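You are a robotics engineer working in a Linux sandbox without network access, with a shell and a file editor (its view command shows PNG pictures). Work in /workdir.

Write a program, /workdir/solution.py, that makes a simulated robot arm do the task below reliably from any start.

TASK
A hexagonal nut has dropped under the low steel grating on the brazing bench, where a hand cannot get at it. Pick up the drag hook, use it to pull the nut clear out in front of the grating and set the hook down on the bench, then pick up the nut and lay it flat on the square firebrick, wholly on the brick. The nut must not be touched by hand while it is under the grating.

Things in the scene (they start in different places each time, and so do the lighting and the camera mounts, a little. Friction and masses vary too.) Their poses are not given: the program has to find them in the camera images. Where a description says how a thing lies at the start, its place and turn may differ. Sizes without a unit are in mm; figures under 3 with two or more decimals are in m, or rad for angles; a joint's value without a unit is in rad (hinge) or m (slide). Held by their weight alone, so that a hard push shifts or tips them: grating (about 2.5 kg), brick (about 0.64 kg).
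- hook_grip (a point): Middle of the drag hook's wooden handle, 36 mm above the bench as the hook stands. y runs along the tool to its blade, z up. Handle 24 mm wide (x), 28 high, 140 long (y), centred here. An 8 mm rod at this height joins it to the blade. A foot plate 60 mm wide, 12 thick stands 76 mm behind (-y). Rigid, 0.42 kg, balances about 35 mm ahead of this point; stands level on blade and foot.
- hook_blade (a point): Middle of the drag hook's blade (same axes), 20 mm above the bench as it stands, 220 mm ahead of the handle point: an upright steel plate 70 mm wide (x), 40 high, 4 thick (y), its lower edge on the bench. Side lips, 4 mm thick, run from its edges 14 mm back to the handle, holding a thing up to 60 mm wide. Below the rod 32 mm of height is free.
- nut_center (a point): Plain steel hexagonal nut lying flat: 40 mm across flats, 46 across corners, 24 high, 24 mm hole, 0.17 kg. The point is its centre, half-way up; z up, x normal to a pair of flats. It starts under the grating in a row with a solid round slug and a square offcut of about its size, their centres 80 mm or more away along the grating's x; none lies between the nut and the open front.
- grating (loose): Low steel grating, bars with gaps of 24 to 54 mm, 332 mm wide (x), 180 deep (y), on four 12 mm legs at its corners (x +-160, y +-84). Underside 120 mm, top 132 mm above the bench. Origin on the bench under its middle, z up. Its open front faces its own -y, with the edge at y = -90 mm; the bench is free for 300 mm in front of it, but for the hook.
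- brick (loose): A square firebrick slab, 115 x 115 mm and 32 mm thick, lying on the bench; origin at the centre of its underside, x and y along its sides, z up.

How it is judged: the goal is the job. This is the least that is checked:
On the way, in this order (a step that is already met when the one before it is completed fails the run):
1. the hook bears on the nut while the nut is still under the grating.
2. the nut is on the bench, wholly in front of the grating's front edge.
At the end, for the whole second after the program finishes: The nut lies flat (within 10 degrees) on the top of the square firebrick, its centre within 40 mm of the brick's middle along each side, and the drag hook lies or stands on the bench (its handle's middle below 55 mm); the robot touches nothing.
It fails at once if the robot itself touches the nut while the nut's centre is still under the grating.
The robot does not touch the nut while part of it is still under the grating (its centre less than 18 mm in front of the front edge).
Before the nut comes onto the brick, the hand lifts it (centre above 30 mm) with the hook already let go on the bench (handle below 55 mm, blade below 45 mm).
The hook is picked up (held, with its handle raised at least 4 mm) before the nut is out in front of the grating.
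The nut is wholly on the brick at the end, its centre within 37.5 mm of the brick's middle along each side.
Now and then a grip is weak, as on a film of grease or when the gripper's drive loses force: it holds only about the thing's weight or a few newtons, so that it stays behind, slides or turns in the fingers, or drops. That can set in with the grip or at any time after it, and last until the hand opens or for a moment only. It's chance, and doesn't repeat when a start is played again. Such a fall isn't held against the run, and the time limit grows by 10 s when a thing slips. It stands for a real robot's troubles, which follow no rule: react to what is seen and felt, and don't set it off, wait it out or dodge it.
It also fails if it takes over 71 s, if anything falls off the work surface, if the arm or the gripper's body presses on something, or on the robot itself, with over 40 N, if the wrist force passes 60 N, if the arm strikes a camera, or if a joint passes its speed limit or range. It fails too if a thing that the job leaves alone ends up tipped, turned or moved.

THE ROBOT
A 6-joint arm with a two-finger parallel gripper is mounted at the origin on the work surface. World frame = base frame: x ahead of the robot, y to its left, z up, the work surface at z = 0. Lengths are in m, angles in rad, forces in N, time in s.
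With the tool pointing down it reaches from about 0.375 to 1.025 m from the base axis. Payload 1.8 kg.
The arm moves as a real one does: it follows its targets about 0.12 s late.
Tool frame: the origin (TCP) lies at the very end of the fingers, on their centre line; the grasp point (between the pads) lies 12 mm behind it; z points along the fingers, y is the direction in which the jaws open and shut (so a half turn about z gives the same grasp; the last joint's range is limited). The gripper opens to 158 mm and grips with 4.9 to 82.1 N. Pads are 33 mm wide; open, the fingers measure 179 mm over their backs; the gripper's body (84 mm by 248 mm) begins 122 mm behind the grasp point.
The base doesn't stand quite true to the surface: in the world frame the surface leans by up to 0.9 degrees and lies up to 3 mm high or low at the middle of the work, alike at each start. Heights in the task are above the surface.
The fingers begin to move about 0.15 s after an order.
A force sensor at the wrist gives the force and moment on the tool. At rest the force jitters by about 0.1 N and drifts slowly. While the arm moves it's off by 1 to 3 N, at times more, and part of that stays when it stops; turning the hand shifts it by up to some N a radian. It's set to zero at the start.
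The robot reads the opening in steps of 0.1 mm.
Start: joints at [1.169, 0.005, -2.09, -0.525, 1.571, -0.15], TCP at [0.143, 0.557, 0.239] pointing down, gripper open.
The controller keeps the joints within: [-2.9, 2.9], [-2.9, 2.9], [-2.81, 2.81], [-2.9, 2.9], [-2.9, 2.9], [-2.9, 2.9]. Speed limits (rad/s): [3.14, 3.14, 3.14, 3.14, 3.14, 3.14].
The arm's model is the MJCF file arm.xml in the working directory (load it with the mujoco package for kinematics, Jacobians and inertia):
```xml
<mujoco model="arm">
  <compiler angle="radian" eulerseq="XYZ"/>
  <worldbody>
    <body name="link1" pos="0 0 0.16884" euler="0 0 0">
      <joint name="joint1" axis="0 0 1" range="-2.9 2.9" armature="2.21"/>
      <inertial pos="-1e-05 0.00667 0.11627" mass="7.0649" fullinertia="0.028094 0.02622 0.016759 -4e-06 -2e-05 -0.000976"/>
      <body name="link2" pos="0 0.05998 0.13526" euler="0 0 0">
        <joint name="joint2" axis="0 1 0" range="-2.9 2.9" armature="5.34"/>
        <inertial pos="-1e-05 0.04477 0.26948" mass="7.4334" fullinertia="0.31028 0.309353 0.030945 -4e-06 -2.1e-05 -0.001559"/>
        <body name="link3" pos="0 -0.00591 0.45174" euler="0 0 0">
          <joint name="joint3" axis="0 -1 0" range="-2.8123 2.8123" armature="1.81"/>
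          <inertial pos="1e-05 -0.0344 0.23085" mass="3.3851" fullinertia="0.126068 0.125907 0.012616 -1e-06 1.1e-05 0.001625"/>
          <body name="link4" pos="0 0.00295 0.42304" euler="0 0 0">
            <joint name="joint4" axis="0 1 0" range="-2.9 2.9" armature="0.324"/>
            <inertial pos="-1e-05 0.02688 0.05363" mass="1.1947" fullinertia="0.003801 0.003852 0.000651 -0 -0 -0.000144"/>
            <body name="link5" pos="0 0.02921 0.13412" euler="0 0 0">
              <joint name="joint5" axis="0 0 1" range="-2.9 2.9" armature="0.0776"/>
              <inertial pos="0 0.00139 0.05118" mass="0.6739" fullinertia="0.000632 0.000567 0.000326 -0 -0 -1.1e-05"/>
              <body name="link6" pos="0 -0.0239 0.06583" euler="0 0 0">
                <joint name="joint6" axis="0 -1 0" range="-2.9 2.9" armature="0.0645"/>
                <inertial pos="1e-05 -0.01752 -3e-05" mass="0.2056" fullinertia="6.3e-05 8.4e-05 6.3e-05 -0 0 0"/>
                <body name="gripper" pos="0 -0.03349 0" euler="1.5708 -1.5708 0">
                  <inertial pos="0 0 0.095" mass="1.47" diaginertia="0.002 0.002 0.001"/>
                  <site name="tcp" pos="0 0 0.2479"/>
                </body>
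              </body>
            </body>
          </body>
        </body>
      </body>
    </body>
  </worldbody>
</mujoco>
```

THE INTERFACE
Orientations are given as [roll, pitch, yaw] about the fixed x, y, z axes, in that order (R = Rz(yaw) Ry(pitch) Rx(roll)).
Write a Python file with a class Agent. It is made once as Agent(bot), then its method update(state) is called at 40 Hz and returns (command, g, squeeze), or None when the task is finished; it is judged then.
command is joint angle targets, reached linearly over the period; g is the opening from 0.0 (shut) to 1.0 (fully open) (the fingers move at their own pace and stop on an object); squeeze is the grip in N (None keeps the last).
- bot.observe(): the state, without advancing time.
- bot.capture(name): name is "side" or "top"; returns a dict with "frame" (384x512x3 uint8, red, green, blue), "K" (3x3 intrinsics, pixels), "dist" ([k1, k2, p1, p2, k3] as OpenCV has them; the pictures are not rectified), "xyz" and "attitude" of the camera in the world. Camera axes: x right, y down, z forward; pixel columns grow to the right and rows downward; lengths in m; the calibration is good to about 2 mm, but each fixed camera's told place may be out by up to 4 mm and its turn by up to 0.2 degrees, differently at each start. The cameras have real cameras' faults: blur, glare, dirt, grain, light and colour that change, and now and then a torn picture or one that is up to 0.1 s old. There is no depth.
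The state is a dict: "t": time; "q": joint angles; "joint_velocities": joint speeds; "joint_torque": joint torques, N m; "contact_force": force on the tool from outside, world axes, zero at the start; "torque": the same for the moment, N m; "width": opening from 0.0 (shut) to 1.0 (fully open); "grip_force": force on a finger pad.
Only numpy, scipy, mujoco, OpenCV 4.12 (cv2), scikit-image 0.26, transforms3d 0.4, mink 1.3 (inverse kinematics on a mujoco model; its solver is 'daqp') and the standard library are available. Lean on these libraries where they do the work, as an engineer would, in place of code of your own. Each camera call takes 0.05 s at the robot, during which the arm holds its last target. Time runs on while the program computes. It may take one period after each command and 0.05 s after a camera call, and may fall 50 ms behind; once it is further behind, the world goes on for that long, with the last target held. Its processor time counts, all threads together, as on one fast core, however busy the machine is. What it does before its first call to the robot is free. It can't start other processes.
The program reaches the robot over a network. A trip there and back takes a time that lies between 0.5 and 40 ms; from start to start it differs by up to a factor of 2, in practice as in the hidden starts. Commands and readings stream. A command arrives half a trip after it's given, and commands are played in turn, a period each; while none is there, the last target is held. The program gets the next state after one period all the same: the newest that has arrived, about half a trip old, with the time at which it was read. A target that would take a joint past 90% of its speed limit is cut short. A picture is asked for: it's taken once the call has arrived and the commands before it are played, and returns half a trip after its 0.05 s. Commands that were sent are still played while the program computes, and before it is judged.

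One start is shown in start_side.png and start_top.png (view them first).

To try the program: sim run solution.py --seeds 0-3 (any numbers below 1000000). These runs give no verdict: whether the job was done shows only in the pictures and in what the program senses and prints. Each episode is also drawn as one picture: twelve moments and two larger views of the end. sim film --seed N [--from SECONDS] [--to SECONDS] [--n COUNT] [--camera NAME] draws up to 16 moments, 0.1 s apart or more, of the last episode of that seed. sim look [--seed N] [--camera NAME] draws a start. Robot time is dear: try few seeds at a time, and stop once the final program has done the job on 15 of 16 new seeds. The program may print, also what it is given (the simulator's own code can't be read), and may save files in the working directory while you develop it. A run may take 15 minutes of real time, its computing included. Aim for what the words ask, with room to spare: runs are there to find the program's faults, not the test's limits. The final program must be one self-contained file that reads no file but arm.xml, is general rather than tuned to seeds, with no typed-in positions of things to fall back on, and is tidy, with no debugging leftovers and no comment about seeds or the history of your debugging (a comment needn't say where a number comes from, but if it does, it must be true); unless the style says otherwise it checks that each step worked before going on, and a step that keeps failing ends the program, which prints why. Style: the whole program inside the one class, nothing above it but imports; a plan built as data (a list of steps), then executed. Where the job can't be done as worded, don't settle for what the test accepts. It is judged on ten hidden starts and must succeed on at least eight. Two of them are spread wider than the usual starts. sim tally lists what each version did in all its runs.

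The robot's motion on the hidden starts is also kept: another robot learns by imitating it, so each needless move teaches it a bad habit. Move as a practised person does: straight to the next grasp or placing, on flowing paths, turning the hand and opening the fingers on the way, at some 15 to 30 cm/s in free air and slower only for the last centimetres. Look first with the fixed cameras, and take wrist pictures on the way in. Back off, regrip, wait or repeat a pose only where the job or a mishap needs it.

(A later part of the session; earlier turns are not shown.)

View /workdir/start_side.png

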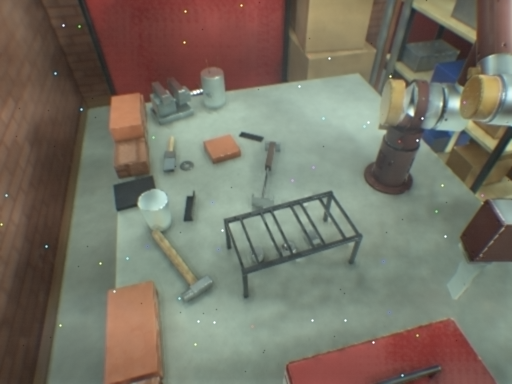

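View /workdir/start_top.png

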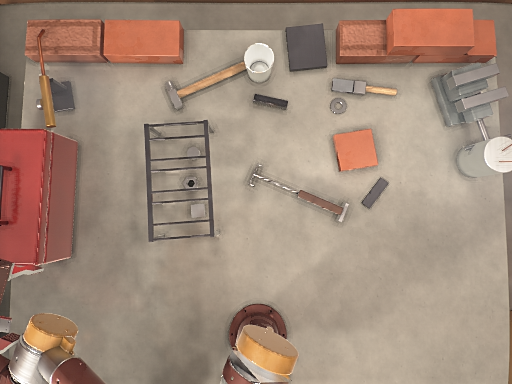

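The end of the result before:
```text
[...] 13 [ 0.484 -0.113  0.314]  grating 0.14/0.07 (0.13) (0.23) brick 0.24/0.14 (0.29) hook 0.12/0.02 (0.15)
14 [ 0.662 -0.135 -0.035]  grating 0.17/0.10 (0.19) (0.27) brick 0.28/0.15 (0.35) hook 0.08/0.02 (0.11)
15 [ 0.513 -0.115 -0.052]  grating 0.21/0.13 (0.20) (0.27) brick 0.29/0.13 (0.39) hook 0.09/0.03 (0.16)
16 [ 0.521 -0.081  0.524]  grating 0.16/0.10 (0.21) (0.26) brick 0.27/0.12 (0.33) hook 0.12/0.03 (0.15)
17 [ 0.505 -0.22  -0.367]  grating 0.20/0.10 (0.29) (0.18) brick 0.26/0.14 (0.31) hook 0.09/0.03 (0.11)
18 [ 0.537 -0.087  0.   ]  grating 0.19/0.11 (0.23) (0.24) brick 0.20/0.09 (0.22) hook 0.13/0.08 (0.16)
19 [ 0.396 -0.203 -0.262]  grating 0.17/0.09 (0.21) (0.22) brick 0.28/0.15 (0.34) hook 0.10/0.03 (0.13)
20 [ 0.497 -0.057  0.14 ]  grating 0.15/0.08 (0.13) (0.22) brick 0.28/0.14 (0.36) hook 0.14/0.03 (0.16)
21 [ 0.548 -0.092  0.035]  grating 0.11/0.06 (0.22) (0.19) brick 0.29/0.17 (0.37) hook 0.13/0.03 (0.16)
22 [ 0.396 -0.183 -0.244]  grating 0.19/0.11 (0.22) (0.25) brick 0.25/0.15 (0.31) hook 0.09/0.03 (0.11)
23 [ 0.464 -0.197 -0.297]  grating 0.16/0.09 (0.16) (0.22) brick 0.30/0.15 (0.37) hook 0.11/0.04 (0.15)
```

```bash
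cd /workdir; sed -i "/print('out'/d; /print('brick'/d; /print(\"nut\"/d" solution.py; cat solution.py; awk 'length>120{print FILENAME":"NR": "length}' solution.py
```

```text
from collections import Counter, namedtuple

import cv2
import mink
import mujoco
import numpy as np
from scipy.spatial.transform import Rotation


class Agent:
    """Drags a nut from under a grating with a hook and lays it on a firebrick.

    The fixed cameras give the scene, a plan is built from it as a list of steps, and the
    steps are carried out and checked in turn. After a mishap the plan is built afresh.

    A frame is [x, y, yaw] on the bench. A pose is [x, y, z, rx, ry, yaw] of the hand, whose
    axes are x along the jaws' travel, y along a held hook and z up the fingers.
    """

    class Mishap(Exception):
        """A step did not work; the text says why."""

    Step = namedtuple("Step", "name action args check")
    Waypoint = namedtuple("Waypoint", "pose speed")

    # Robot.
    RATE = 40
    STROKE = 0.158
    HAND_TO_TOOL = np.array([[0.0, 1, 0], [1, 0, 0], [0, 0, -1]])
    INNER_REACH = 0.385
    WRIST_RANGE = 2.75
    BENCH = np.array([-0.0006, -0.0020, 0.0042])  # z = a + b x + c y, probed with the fingertips
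    WORK_AREA = np.array([0.62, 0.0, 0.0]), (0.36, 0.60)  # frame and half sizes of the search

    # Things.
    GRATING_HALF = np.array([0.166, 0.090])
    GRATING_BARS = (0.030, 0.060, 0.120, 0.160)
    HANDLE_WIDTH = 0.024
    HANDLE_TO_BLADE = 0.220
    HANDLE_TO_FOOT = 0.082
    NUT_IN_HOOK = 0.022  # from the blade's middle to the centre of a nut with a flat against it
    NUT_HEIGHT = 0.024
    BRICK_HALF = 0.0575
    BRICK_HEIGHT = 0.032

    # Motion.
    FAST, STEADY, DRAG, SLOW, CREEP = 0.30, 0.20, 0.14, 0.08, 0.03
    TURN_RATE = 1.2
    BLEND = 16  # periods over which a change of velocity is spread
    OPENING = 0.072
    HOOK_SQUEEZE, NUT_SQUEEZE = 35.0, 22.0
    HOOK_TIP, NUT_TIP = 0.016, 0.005  # fingertips above the underside of what they hold
    REACH_RANGE = (0.188, 0.268)  # fingers to blade, from the balance point to the handle's tail
    BLADE_CARRY, BLADE_DRAG = 0.048, 0.007  # lower edge above the bench
    DRAG_TILT = 0.13  # nose down, which keeps the hook's foot above the clutter
    BEHIND_NUT = 0.038
    PULL_OUT = 0.120  # nut's centre in front of the grating after the pull
    HAND_ROOM = 0.075  # the least that leaves room for the fingers
    HOOK_ASIDE = 0.095
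    BETWEEN_LEGS = 0.106  # the blade clears the grating's legs within this of the middle
    NUT_CARRY, HOVER, RETREAT, OVER_GRATING = 0.070, 0.080, 0.130, 0.185  # fingertip heights
    TOUCH_FORCE, BUMP_FORCE = 5.0, 14.0
    MAX_FAILURES = 4

    def __init__(self, bot):
        cv2.setNumThreads(1)
        self.bot = bot
        model = mujoco.MjModel.from_xml_path("arm.xml")
        self.commanded = mink.Configuration(model)
        self.measured = mink.Configuration(model)
        self.limits = [mink.ConfigurationLimit(model, gain=1.0, min_distance_from_limits=0.005)]
        self.tool_task = mink.FrameTask("tcp", "site", position_cost=1.0, orientation_cost=0.3)
        self.looks = self.make_looks()
        self.state = self.pose = self.lookout = None
        self.half_turned = False
        self.opening, self.squeeze = self.STROKE, self.HOOK_SQUEEZE
        self.held = self.picked_at = self.picked_time = self.lost_at = None
        self.reach = self.rest = None
        self.rest_force = np.zeros(3)
        self.camera_shift = {"top": np.zeros(3), "side": np.zeros(3)}
        self.grating = self.hook = self.brick = self.nut = None
        self.job = self.run()

    def update(self, state):
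        self.state = state
        try:
            next(self.job)
        except StopIteration:
            return None
        return self.joint_targets(), self.opening / self.STROKE, self.squeeze

    # ------------------------------------------------------------------ plan

    def run(self):
        """Builds the plan and executes it, afresh after each mishap, until done or given up."""
        self.commanded.update(self.state["q"])
        self.pose = self.measured_pose()
        self.lookout = self.pose.copy()
        failures = Counter()
        look = self.survey
        while True:
            name = "find the things"
            try:
                yield from look()
                for name, action, args, check in self.make_plan():
                    yield from action(*args)
                    check()
                print(f"{self.state['t']:.1f} s: the nut is on the brick")
                return
            except self.Mishap as mishap:
                print(f"{self.state['t']:.1f} s: could not {name}: {mishap}")
                failures[name] += 1
            look = self.choose_look()
            yield from self.free_hand()
            if failures[name] >= self.MAX_FAILURES:
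                print(f"giving up: failed {failures[name]} times to {name}")
                yield from self.rise(self.RETREAT)
                return

    def make_plan(self):
        """The steps that remain, given where things are now."""
        if np.abs(self.to_local(self.brick, self.nut[:2])).max() < 0.025:
            return []
        plan = []
        must_pull = self.ahead_of_grating(self.nut[:2]) < self.HAND_ROOM
        if must_pull or self.hook_in_the_way():
            self.reach = self.choose_reach()
            pulls = [self.choose_pull()] if must_pull else []
            self.rest = self.choose_hook_rest(pulls[0] if must_pull else self.nut)
            grip = self.shifted(self.hook, 0, self.HANDLE_TO_BLADE - self.reach)
            later = [self.shifted(blade, 0, -self.reach) for blade in pulls + [self.rest]]
            # Held behind its balance point, the hook needs a harder grip to stay level.
            squeeze = np.interp(self.reach, self.REACH_RANGE, (self.HOOK_SQUEEZE, 75.0))
            plan += [self.Step("reach the hook", self.reach_handle, (grip, later), self.check_arrived),
                     self.Step("grip the hook", self.grip, ("hook", squeeze), self.check_held)]
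            for pull in pulls:
                plan += [self.Step("put the blade behind the nut", self.hook_behind_nut, (pull,), self.check_held),
                         self.Step("pull the nut out", self.pull_nut, (pull,), self.check_nut_out)]
            plan += [self.Step("set the hook down", self.set_hook_down, (), self.check_held),
                     self.Step("let go of the hook", self.release, (), self.check_open)]
        return plan + [
            self.Step("reach the nut", self.reach_nut, (), self.check_arrived),
            self.Step("grip the nut", self.grip, ("nut", self.NUT_SQUEEZE), self.check_held),
            self.Step("carry the nut to the brick", self.carry_nut, (), self.check_held),
            self.Step("let go of the nut", self.release, (), self.check_open),
            self.Step("leave the nut on the brick", self.rise, (self.RETREAT,), self.check_nut_on_brick)]

    def hook_in_the_way(self):
        """Whether the nut lies under the rod, or the hook leaves no room for the fingers."""
        x, y = self.to_local(self.hook, self.nut[:2])
        under_rod = abs(x) < 0.030 and 0 < y < self.HANDLE_TO_BLADE
        return under_rod or self.room_beside_hook(self.choose_nut_grip()) < 0.015

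    def choose_reach(self):
        """From fingers to blade: the handle is held at the balance point unless the nut lies too deep."""
        return np.clip(self.BEHIND_NUT + 0.045 - self.ahead_of_grating(self.nut[:2]), *self.REACH_RANGE)

    def choose_pull(self):
        """The blade's frame at the end of the pull.

        The pull is square to the grating unless that brings the hand too near the robot's base.
        """
        depth = -self.ahead_of_grating(self.nut[:2])
        options = []
        for slant in np.radians(np.arange(-20, 21, 2)):
            line = np.r_[self.nut[:2], self.grating[2] + slant]
            end = self.NUT_IN_HOOK - (depth + self.PULL_OUT) / np.cos(slant)
            hand = self.to_world(line, [[0, y - self.reach] for y in np.linspace(end, self.BEHIND_NUT, 12)])
            shortfall = max(0, self.INNER_REACH - np.linalg.norm(hand, axis=1).min())
            options.append((shortfall, abs(slant), self.shifted(line, 0, end)))
        shortfall, _, pull = min(options, key=lambda option: option[:2])
        if shortfall > 0.03:
            raise self.Mishap("no line of pull is within the arm's reach")
        return pull

    def choose_hook_rest(self, nut):
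        """The blade's frame beside the pulled nut, with the hook on the free bench before the grating."""
        nut_x = self.to_local(self.grating, nut[:2])[0]
        brick_x = self.to_local(self.grating, self.brick[:2])[0]

        def cost(x):
            hand = self.shifted(self.grating, x, -self.GRATING_HALF[1] - self.reach)[:2]
            return (max(0, self.INNER_REACH - np.linalg.norm(hand)) + 0.5 * max(0, abs(x) - self.BETWEEN_LEGS)
                    - 0.01 * abs(x - brick_x))

        x = min(nut_x - self.HOOK_ASIDE, nut_x + self.HOOK_ASIDE, key=cost)
        near_leg = abs(x) > self.BETWEEN_LEGS
        return self.shifted(self.grating, x, -self.GRATING_HALF[1] - (0.020 if near_leg else 0.005))

    def fingers(self, frame):
        return self.to_world(frame, [[-0.042, 0], [0.042, 0]])

    def room_beside_hook(self, frame):
        """From the middle of the nearer open finger to the hook."""
        spine = [[0, y] for y in np.linspace(-self.HANDLE_TO_FOOT, self.HANDLE_TO_BLADE, 30)]
        ends = [[x, y] for x in (-0.024, 0.024) for y in (-0.076, 0.214)]
        gaps = self.fingers(frame)[:, None] - self.to_world(self.hook, spine + ends)
        return np.linalg.norm(gaps, axis=2).min() - self.HANDLE_WIDTH / 2

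    def choose_nut_grip(self):
        """The hand's frame on a pair of flats: room for the hand first, then the least turn."""
        def cost(yaw):
            frame = np.r_[self.nut[:2], yaw]
            room = self.room_beside_hook(frame)
            if not self.on_brick(self.nut[:2]):
                from_middle = np.abs(self.to_local(self.brick, self.fingers(frame))).max(axis=1).min()
                room = min(room, from_middle - self.BRICK_HALF)
            body = self.to_world(frame, [[x, y] for x in (-0.124, 0.124) for y in (-0.042, 0.042)])
            overhang = max(0, -min(self.ahead_of_grating(corner) for corner in body))
            overturn = max(0, abs(self.wrist_angle(frame)) - self.WRIST_RANGE + 0.2)
            return (200 * max(0, 0.025 - room) + 20 * overhang + 20 * overturn
                    + abs(yaw - self.pose[5]) + 0.2 * abs(self.wrist_angle(frame)))

        nearest = self.pose[5] + self.wrapped(self.nut[2] - self.pose[5], np.pi / 3)
        return np.r_[self.nut[:2], min(nearest + np.arange(-3, 4) * np.pi / 3, key=cost)]

    # --------------------------------------------------------------- actions

    def reach_handle(self, grip, later):
        self.face(grip[2], [grip] + later)
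        yield from self.reach_for(grip, self.HOOK_TIP)

    def reach_for(self, frame, height):
        """Brings the fingers down around a thing, setting their opening on the way."""
        self.opening = self.OPENING
        path = self.way_to(self.pose_at(frame, max(self.HOVER, height + 0.045)))
        path += [self.Waypoint(self.pose_at(frame, height + 0.020), self.STEADY),
                 self.Waypoint(self.pose_at(frame, height), self.SLOW)]
        yield from self.move(path)
        yield from self.wait(0.1)

    def reach_nut(self):
        yield from self.reach_for(self.choose_nut_grip(), self.support(self.nut[:2]) + self.NUT_TIP)

    def grip(self, thing, squeeze):
        self.rest_force = self.state["contact_force"].copy()
        self.opening, self.squeeze = 0.0, squeeze
        widths = []
        while len(widths) < 1.2 * self.RATE:
            yield
            widths.append(self.width())
            if len(widths) > 10 and widths[-1] < self.OPENING - 0.015 and np.ptp(widths[-4:]) < 0.0004:
                break
        self.held, self.picked_at, self.picked_time = thing, self.pose.copy(), self.state["t"]

    def release(self):
        self.held = None
        self.opening = self.OPENING
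        for _ in range(self.RATE):
            if self.width() > self.OPENING - 0.015:
                break
            yield

    def hook_behind_nut(self, pull):
        """Lifts the hook, passes the blade over the nut and dips it behind."""
        start = self.shifted(self.hook, 0, self.HANDLE_TO_BLADE)
        behind = self.shifted(np.r_[self.nut[:2], pull[2]], 0, self.BEHIND_NUT)
        path = [self.Waypoint(self.pose_at(start, self.BLADE_CARRY), self.DRAG)]
        start_x = self.to_local(self.grating, start[:2])[0]
        ahead = self.ahead_of_grating(start[:2])
        askew = abs(self.wrapped(start[2] - pull[2], 2 * np.pi)) > 0.7
        if ahead > -0.02 and (abs(start_x) > self.BETWEEN_LEGS or askew):
            # Line up in front of the grating, or the hook would graze a leg.
            gate = self.shifted(self.grating, np.clip(start_x, -0.095, 0.095), -self.GRATING_HALF[1] - max(0.03, ahead / 2))
            path.append(self.Waypoint(self.pose_at(np.r_[gate[:2], pull[2]], self.BLADE_CARRY), self.STEADY))
        path += [self.Waypoint(self.pose_at(self.shifted(behind, 0, -0.02), self.BLADE_CARRY), self.STEADY),
                 self.Waypoint(self.pose_at(behind, self.BLADE_CARRY - 0.008, self.DRAG_TILT / 5), self.DRAG),
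                 self.Waypoint(self.pose_at(behind, self.BLADE_DRAG, self.DRAG_TILT), self.SLOW)]
        yield from self.move(path, self.blade_offset())

    def pull_nut(self, pull):
        meet = self.shifted(np.r_[self.nut[:2], pull[2]], 0, 0.012)
        yield from self.move([self.Waypoint(self.pose_at(meet, self.BLADE_DRAG, self.DRAG_TILT), self.SLOW),
                              self.Waypoint(self.pose_at(pull, self.BLADE_DRAG, self.DRAG_TILT), self.DRAG)],
                             self.blade_offset())
        # A nut that is pushed this far turns one flat to the blade.
        self.nut = self.shifted(pull, 0, -self.NUT_IN_HOOK) + [0, 0, np.pi / 2]

    def set_hook_down(self):
        """Lifts the blade off the nut and stands the hook at its resting place."""
        lifted = self.shifted(self.blade_frame(), 0, 0.012)
        yield from self.move([self.Waypoint(self.pose_at(lifted, self.BLADE_CARRY), self.DRAG),
                              self.Waypoint(self.pose_at(self.rest, self.BLADE_CARRY - 0.010), self.STEADY)]
                             + self.landing(self.rest, 0.0), self.blade_offset(), lands=True)
        self.hook = self.shifted(self.rest, 0, -self.HANDLE_TO_BLADE)

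    def carry_nut(self):
        """Lifts the nut, turns the hand no more than the wrist needs, and lands the nut on the brick."""
        here = self.pose[[0, 1, 5]]
        target = np.r_[self.brick[:2], here[2]]
        wrist = self.wrist_angle(target)
        target[2] += wrist - np.clip(wrist, -self.WRIST_RANGE + 0.2, self.WRIST_RANGE - 0.2)
        yield from self.move([self.Waypoint(self.pose_at(here, 0.045 + self.support(here[:2]) / 2), self.DRAG),
< truncated lines 294-487 >
...    raise

    def face(self, yaw, frames):
        """Picks, of the two like grips half a turn apart, the nearer one that the wrist allows."""
        def cost(half_turn):
            turn = self.wrapped(yaw + half_turn - self.pose[5], 2 * np.pi)
            yaws = [self.pose[5] + turn + self.wrapped(f[2] - yaw, 2 * np.pi) for f in frames]
            wrists = [abs(self.wrist_angle(np.r_[f[:2], y])) for f, y in zip(frames, yaws)]
            return abs(turn) + 100 * max(0, max(wrists) - self.WRIST_RANGE), turn

        half_turn = min(0, np.pi, key=cost)
        if half_turn:
            self.half_turned = not self.half_turned
            self.pose = self.pose * [1, 1, 1, -1, -1, 1]
        self.pose[5] = yaw - cost(half_turn)[1]

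    def wrist_angle(self, frame):
        """The last joint's angle, near enough, with the hand upright at this frame."""
        swing = np.arctan2(frame[1], frame[0]) - np.arctan2(self.pose[1], self.pose[0])
        return self.commanded.q[5] + swing - (frame[2] - self.pose[5])

    def hand_to_tool(self):
        return np.diag([-1, -1, 1]) @ self.HAND_TO_TOOL if self.half_turned else self.HAND_TO_TOOL

    def measured_pose(self):
        self.measured.update(self.state["q"])
        tool = self.measured.get_transform_frame_to_world("tcp", "site")
        angles = Rotation.from_matrix(tool.rotation().as_matrix() @ self.hand_to_tool().T).as_euler("xyz")
        if self.pose is not None:
            angles[2] = self.near_yaw(angles[2])
        return np.r_[tool.translation(), angles]

    def joint_targets(self):
        rotation = Rotation.from_euler("xyz", self.pose[3:]).as_matrix() @ self.hand_to_tool()
        self.tool_task.set_target(mink.SE3.from_rotation_and_translation(mink.SO3.from_matrix(rotation), self.pose[:3]))
        for _ in range(2):
            step = mink.solve_ik(self.commanded, [self.tool_task], 1.0, "daqp", damping=1e-6, limits=self.limits)
            self.commanded.integrate_inplace(step, 1.0)
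        return self.commanded.q.copy()

    # -------------------------------------------------------------- geometry

    def bench(self, xy):
        return self.BENCH[0] + np.asarray(xy) @ self.BENCH[1:]

    def on_brick(self, xy):
        return np.abs(self.to_local(self.brick, xy)).max() < self.BRICK_HALF

    def support(self, xy):
        return self.BRICK_HEIGHT if self.on_brick(xy) else 0.0

    def ahead_of_grating(self, xy):
        return -self.to_local(self.grating, xy)[1] - self.GRATING_HALF[1]

    def to_world(self, frame, xy):
        return frame[:2] + np.asarray(xy) @ self.turned(frame[2]).T

    def to_local(self, frame, xy):
        return (np.asarray(xy) - frame[:2]) @ self.turned(frame[2])

    def shifted(self, frame, x, y):
        return np.r_[self.to_world(frame, [x, y]), frame[2]]

    @staticmethod
    def turned(yaw):
        return np.array([[np.cos(yaw), -np.sin(yaw)], [np.sin(yaw), np.cos(yaw)]])

    @staticmethod
    def wrapped(angle, period):
        return (angle + period / 2) % period - period / 2

    @staticmethod
    def grid(half, step):
        axes = [np.arange(-round(h / step), round(h / step) + 1) * step for h in half]
        return np.stack(np.meshgrid(*axes), axis=-1)

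    # ---------------------------------------------------------------- vision

    def survey(self):
        """Finds everything, from the starting pose, where the arm is out of the cameras' way."""
        if np.linalg.norm((self.pose - self.lookout)[:3]) > 0.05:
            yaw = self.near_yaw(self.lookout[5] + np.pi * self.half_turned)
            wrist = self.wrist_angle(np.r_[self.lookout[:2], yaw])
            yaw += wrist - self.wrapped(wrist, 2 * np.pi)
            yield from self.move(self.way_to(np.r_[self.lookout[:3], 0, 0, yaw]))
            yield from self.wait(0.1)
        views = self.capture(3)
        if self.grating is None:
            self.find_fixtures(views)
        else:
            self.hook = self.find_hook(views, self.grating)
        windows = [(self.grating, (0.140, 0.085))]
        if self.nut is not None:
            windows += [(self.shifted(self.grating, 0, -0.160), (0.140, 0.080)), (self.nut, (0.200, 0.200))]
        self.nut = self.find_nut(views, windows, 0.3)

    def capture(self, count, names=("top", "side")):
        """A view from each camera; the median of several pictures rids it of grain and tears."""
        views = []
        for name in names:
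            shots = [self.bot.capture(name) for _ in range(count)]
            image = np.median([shot["frame"] for shot in shots], axis=0).astype(np.float32)
            views.append(dict(shots[0], name=name, image=image,
                              R=Rotation.from_euler("xyz", shots[0]["attitude"]).as_matrix()))
        return views

    def eye(self, view):
        return view["xyz"] + self.camera_shift[view["name"]]

    def sample(self, view, xy, height):
        """The logarithm of the colour seen at these places, this high above the bench."""
        points = np.concatenate([xy, (self.bench(xy) + height)[..., None]], axis=-1)
        rays = (points - self.eye(view)) @ view["R"]
        uv = rays[..., :2] / rays[..., 2:]
        r2 = (uv ** 2).sum(axis=-1, keepdims=True)
        k1, k2, _, _, k3 = view["dist"]
        uv = uv * (1 + r2 * (k1 + r2 * (k2 + r2 * k3)))
        pixels = (uv * np.diag(view["K"])[:2] + view["K"][:2, 2]).astype(np.float32)
        return np.log(15 + cv2.remap(view["image"], pixels, None, cv2.INTER_LINEAR, borderMode=cv2.BORDER_REPLICATE))

    @staticmethod
    def square(size, step):
        return np.ones((int(size / step) | 1,) * 2, np.uint8)

    def darkness(self, colour, step, size):
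        grey = cv2.GaussianBlur(colour.mean(axis=2), (0, 0), 0.0015 / step)
        return cv2.morphologyEx(grey, cv2.MORPH_BLACKHAT, self.square(size, step))

    @staticmethod
    def tint(colour, step, channel):
        """How much more of this channel than of the next there is than on the bench."""
        excess = cv2.GaussianBlur(colour[..., channel] - colour[..., channel + 1], (0, 0), max(0.002 / step, 0.6))
        return excess - np.median(excess)

    def grating_cue(self, colour, step):
        return np.minimum(self.darkness(colour, step, 0.022), 0.4)

    def handle_cue(self, colour, step):
        """Narrow, dark and red: not yellow like pale wood, nor the rim of something broad and red."""
        red, yellow = self.tint(colour, step, 0), self.tint(colour, step, 1)
        broad = cv2.morphologyEx(red, cv2.MORPH_OPEN, self.square(0.050, step))
        broad = np.maximum(broad, cv2.dilate(broad, self.square(0.020, step)) - 0.1)
        dark = np.minimum(self.darkness(colour, step, 0.060) / 0.25, 1)
        return np.clip(red - broad - 0.5 * np.maximum(yellow, 0), 0, 0.2) * dark

    def brick_cue(self, colour, step):
        return np.clip(self.tint(colour, step, 0), 0, 0.5)

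    def grating_shape(self, xy):
        x, y = np.abs(xy[..., 0]), np.abs(xy[..., 1])
        bars = np.any([np.abs(x - bar) < 0.0035 for bar in self.GRATING_BARS], axis=0)
        return (bars | (y > 0.078)) & (x < self.GRATING_HALF[0]) & (y < self.GRATING_HALF[1])

    def make_looks(self):
        """For each thing: its cue, its height, and coarse and fine filters matched to its outline."""
        def box(*half):
            return lambda xy: (np.abs(xy) < half).all(axis=-1)

        def filters(shape, half, step, yaws):
            bank = []
            for yaw in yaws:
                cells = self.grid(np.abs(self.turned(yaw)) @ half, step) @ self.turned(yaw)
                inside = np.mean([shape(cells + step * d) for d in self.grid((1 / 3, 1 / 3), 1 / 3).reshape(-1, 2)], axis=0)
                around = box(*half)(cells) * (1 - inside)
                bank.append((yaw, (inside / inside.sum() - 1.3 * around / around.sum()).astype(np.float32)))
            return step, bank

        looks = {}
        for name, cue, shape, half, height, period, turn in (
                ("grating", self.grating_cue, self.grating_shape, (0.176, 0.100), 0.125, 180, 3),
                ("hook", self.handle_cue, box(0.012, 0.070), (0.032, 0.096), 0.046, 180, 6),
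                ("brick", self.brick_cue, box(self.BRICK_HALF, self.BRICK_HALF), (0.084, 0.084), 0.030, 90, 10)):
            looks[name] = dict(cue=cue, height=height, half=half,
                               coarse=filters(shape, half, 0.005, np.radians(np.arange(0, period, turn))),
                               fine=filters(shape, half, 0.002, np.radians(np.linspace(-turn, turn, 13))))
        return looks

    def match(self, views, name, level, frame, half, allowed=None):
        """The frame, within the given window, at which the views look most like the thing."""
        look = self.looks[name]
        step, bank = look[level]
        xy = self.to_world(frame, self.grid(half, step))
        cue = np.mean([look["cue"](self.sample(view, xy, look["height"]), step) for view in views], axis=0)
        mask = allowed(xy).astype(np.uint8) if allowed else None
        best, found = -np.inf, None
        for yaw, kernel in bank:
            response = cv2.filter2D(cue, -1, kernel, borderType=cv2.BORDER_REPLICATE)
            _, score, _, (column, row) = cv2.minMaxLoc(response, mask)
            if score > best:
                best, found = score, np.r_[xy[row, column], frame[2] + yaw]
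        if best < 0.02:
            raise self.Mishap(f"the {name} is not to be seen")
        return found

    def locate(self, views, name, fine_views, allowed=None):
        """Searches the work area in all views, then measures the thing in each of fine_views."""
        rough = self.match(views, name, "coarse", *self.WORK_AREA, allowed)
        return [self.match([view], name, "fine", rough, np.add(self.looks[name]["half"], 0.025)) for view in fine_views]

    def find_fixtures(self, views):
        """Finds grating, hook and brick; the grating, seen by both cameras, evens out their errors."""
        self.camera_shift = {view["name"]: np.zeros(3) for view in views}
        sightings = self.locate(views, "grating", views)
        grating = np.mean(sightings, axis=0)
        for view, sighting in zip(views, sightings):
            self.camera_shift[view["name"]][:2] = (grating - sighting)[:2]
        self.brick, = self.locate(views, "brick", views[:1])
        self.hook = self.find_hook(views, grating)
        if self.to_local(grating, self.hook[:2])[1] > 0:
            grating[2] -= np.pi
        self.grating = grating

    def find_hook(self, views, grating):
        """The handle's frame, with y towards the end from which the rod runs."""
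        def faces_grating(xy):
            x, y = np.moveaxis(np.abs(self.to_local(grating, xy)), -1, 0)
            return (y > 0.11) & (y < 0.60) & (x < np.minimum(0.12 + 0.5 * y, 0.30))

        handle, = self.locate(views, "hook", views[:1], faces_grating)

        def rod_contrast(frame):
            xy = self.to_world(self.shifted(frame, 0, 0.145), self.grid((0.016, 0.050), 0.002))
            grey = self.sample(views[0], xy, 0.036).mean(axis=2)
            return np.median(np.abs(grey[:, 8:] - 2 * grey[:, 4:-4] + grey[:, :-8])[:, 2:-2].max(axis=1))

        return max(handle, handle - [0, 0, np.pi], key=rod_contrast)

    def unhidden(self, view, xy, height, blade):
        """Where the camera's line of sight misses the grating's bars and the rod that ends at this blade."""
        def crossing(frame, level):
            eye = self.eye(view)
            return self.to_local(frame, xy + (eye[:2] - xy) * (level - height) / (eye[2] - height))

        hidden = np.any([self.grating_shape(crossing(self.grating, level)) for level in (0.120, 0.126, 0.132)], axis=0)
        hidden = cv2.dilate(hidden.astype(np.uint8), np.ones((3, 3), np.uint8)) > 0
        x, y = np.moveaxis(crossing(blade, 0.040), -1, 0)
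        hidden |= (np.abs(x) < 0.005) & (y < 0) & (y > -self.HANDLE_TO_BLADE)
        return 1 - hidden.astype(np.float32)

    def hole_map(self, view, xy, height, step, blade):
        """How much each place looks like the nut's hole: darker than the ring about it on all sides."""
        seen = self.unhidden(view, xy, height, blade)
        grey = self.sample(view, xy, height).mean(axis=2) * seen
        cells = self.grid((0.020, 0.020), step)
        radius, angle = np.linalg.norm(cells, axis=-1), np.arctan2(cells[..., 1], cells[..., 0])

        def mean(patch):
            kernel = (patch / patch.sum()).astype(np.float32)
            share = np.maximum(cv2.filter2D(seen, -1, kernel), 1e-3)
            return cv2.filter2D(grey, -1, kernel) / share, share

        hole, hole_seen = mean(radius < 0.009)
        ring = (radius > 0.013) & (radius < 0.019)
        sectors, weights = map(np.array, zip(*(mean(ring & (np.cos(angle - k * np.pi / 4) > 0.92)) for k in range(8))))
        level = np.average(sectors, axis=0, weights=weights)
        spread = np.sqrt(np.average((sectors - level) ** 2, axis=0, weights=weights))
        return (level - hole - 1.3 * spread) * np.minimum(2 * hole_seen, 1) * np.minimum(weights.sum(axis=0) / 5, 1)

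    def spot_nut(self, views, frame, half, support, blade):
        """The score and place of the likeliest nut in a window."""
        step, rim = 0.0015, 14
        xy = self.to_world(frame, self.grid(np.add(half, rim * step), step))
        score = sum(np.maximum(self.hole_map(view, xy, support + 0.022, step, blade), 0) for view in views)
        _, best, _, (column, row) = cv2.minMaxLoc(score[rim:-rim, rim:-rim])
        return best, xy[row + rim, column + rim]

    def nut_yaw(self, view, place, support):
        """The direction of a pair of flats, from the sixfold pattern of the nut's edges."""
        cells = self.grid((0.030, 0.030), 0.001)
        grey = cv2.GaussianBlur(self.sample(view, place + cells, support + 0.022).mean(axis=2), (0, 0), 1.2)
        slope = cv2.Sobel(grey, -1, 1, 0) + 1j * cv2.Sobel(grey, -1, 0, 1)
        slope = slope[np.linalg.norm(cells, axis=-1) < 0.026]
        return np.angle(np.sum(np.abs(slope) * np.exp(6j * np.angle(slope)))) / 6

    def find_nut(self, views, windows, least_score):
        """The frame of the likeliest nut in these windows, on the bench or on the brick."""
        blade = self.shifted(self.hook, 0, self.HANDLE_TO_BLADE)
        score, place = max((self.spot_nut(views, frame, half, 0.0, blade) for frame, half in windows),
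                           key=lambda find: find[0])
        support = 0.0
        if np.linalg.norm(place - self.brick[:2]) < 2 * self.BRICK_HALF:
            raised_score, raised = self.spot_nut(views, np.r_[place, 0], (0.030, 0.030), self.BRICK_HEIGHT, blade)
            if self.on_brick(raised):
                score, place, support = raised_score, raised, self.BRICK_HEIGHT
        if score < least_score:
            raise self.Mishap("the nut is not to be seen lying flat")
        return np.r_[place, self.nut_yaw(views[0], place, support)]
solution.py:264: 124
solution.py:649: 124
```

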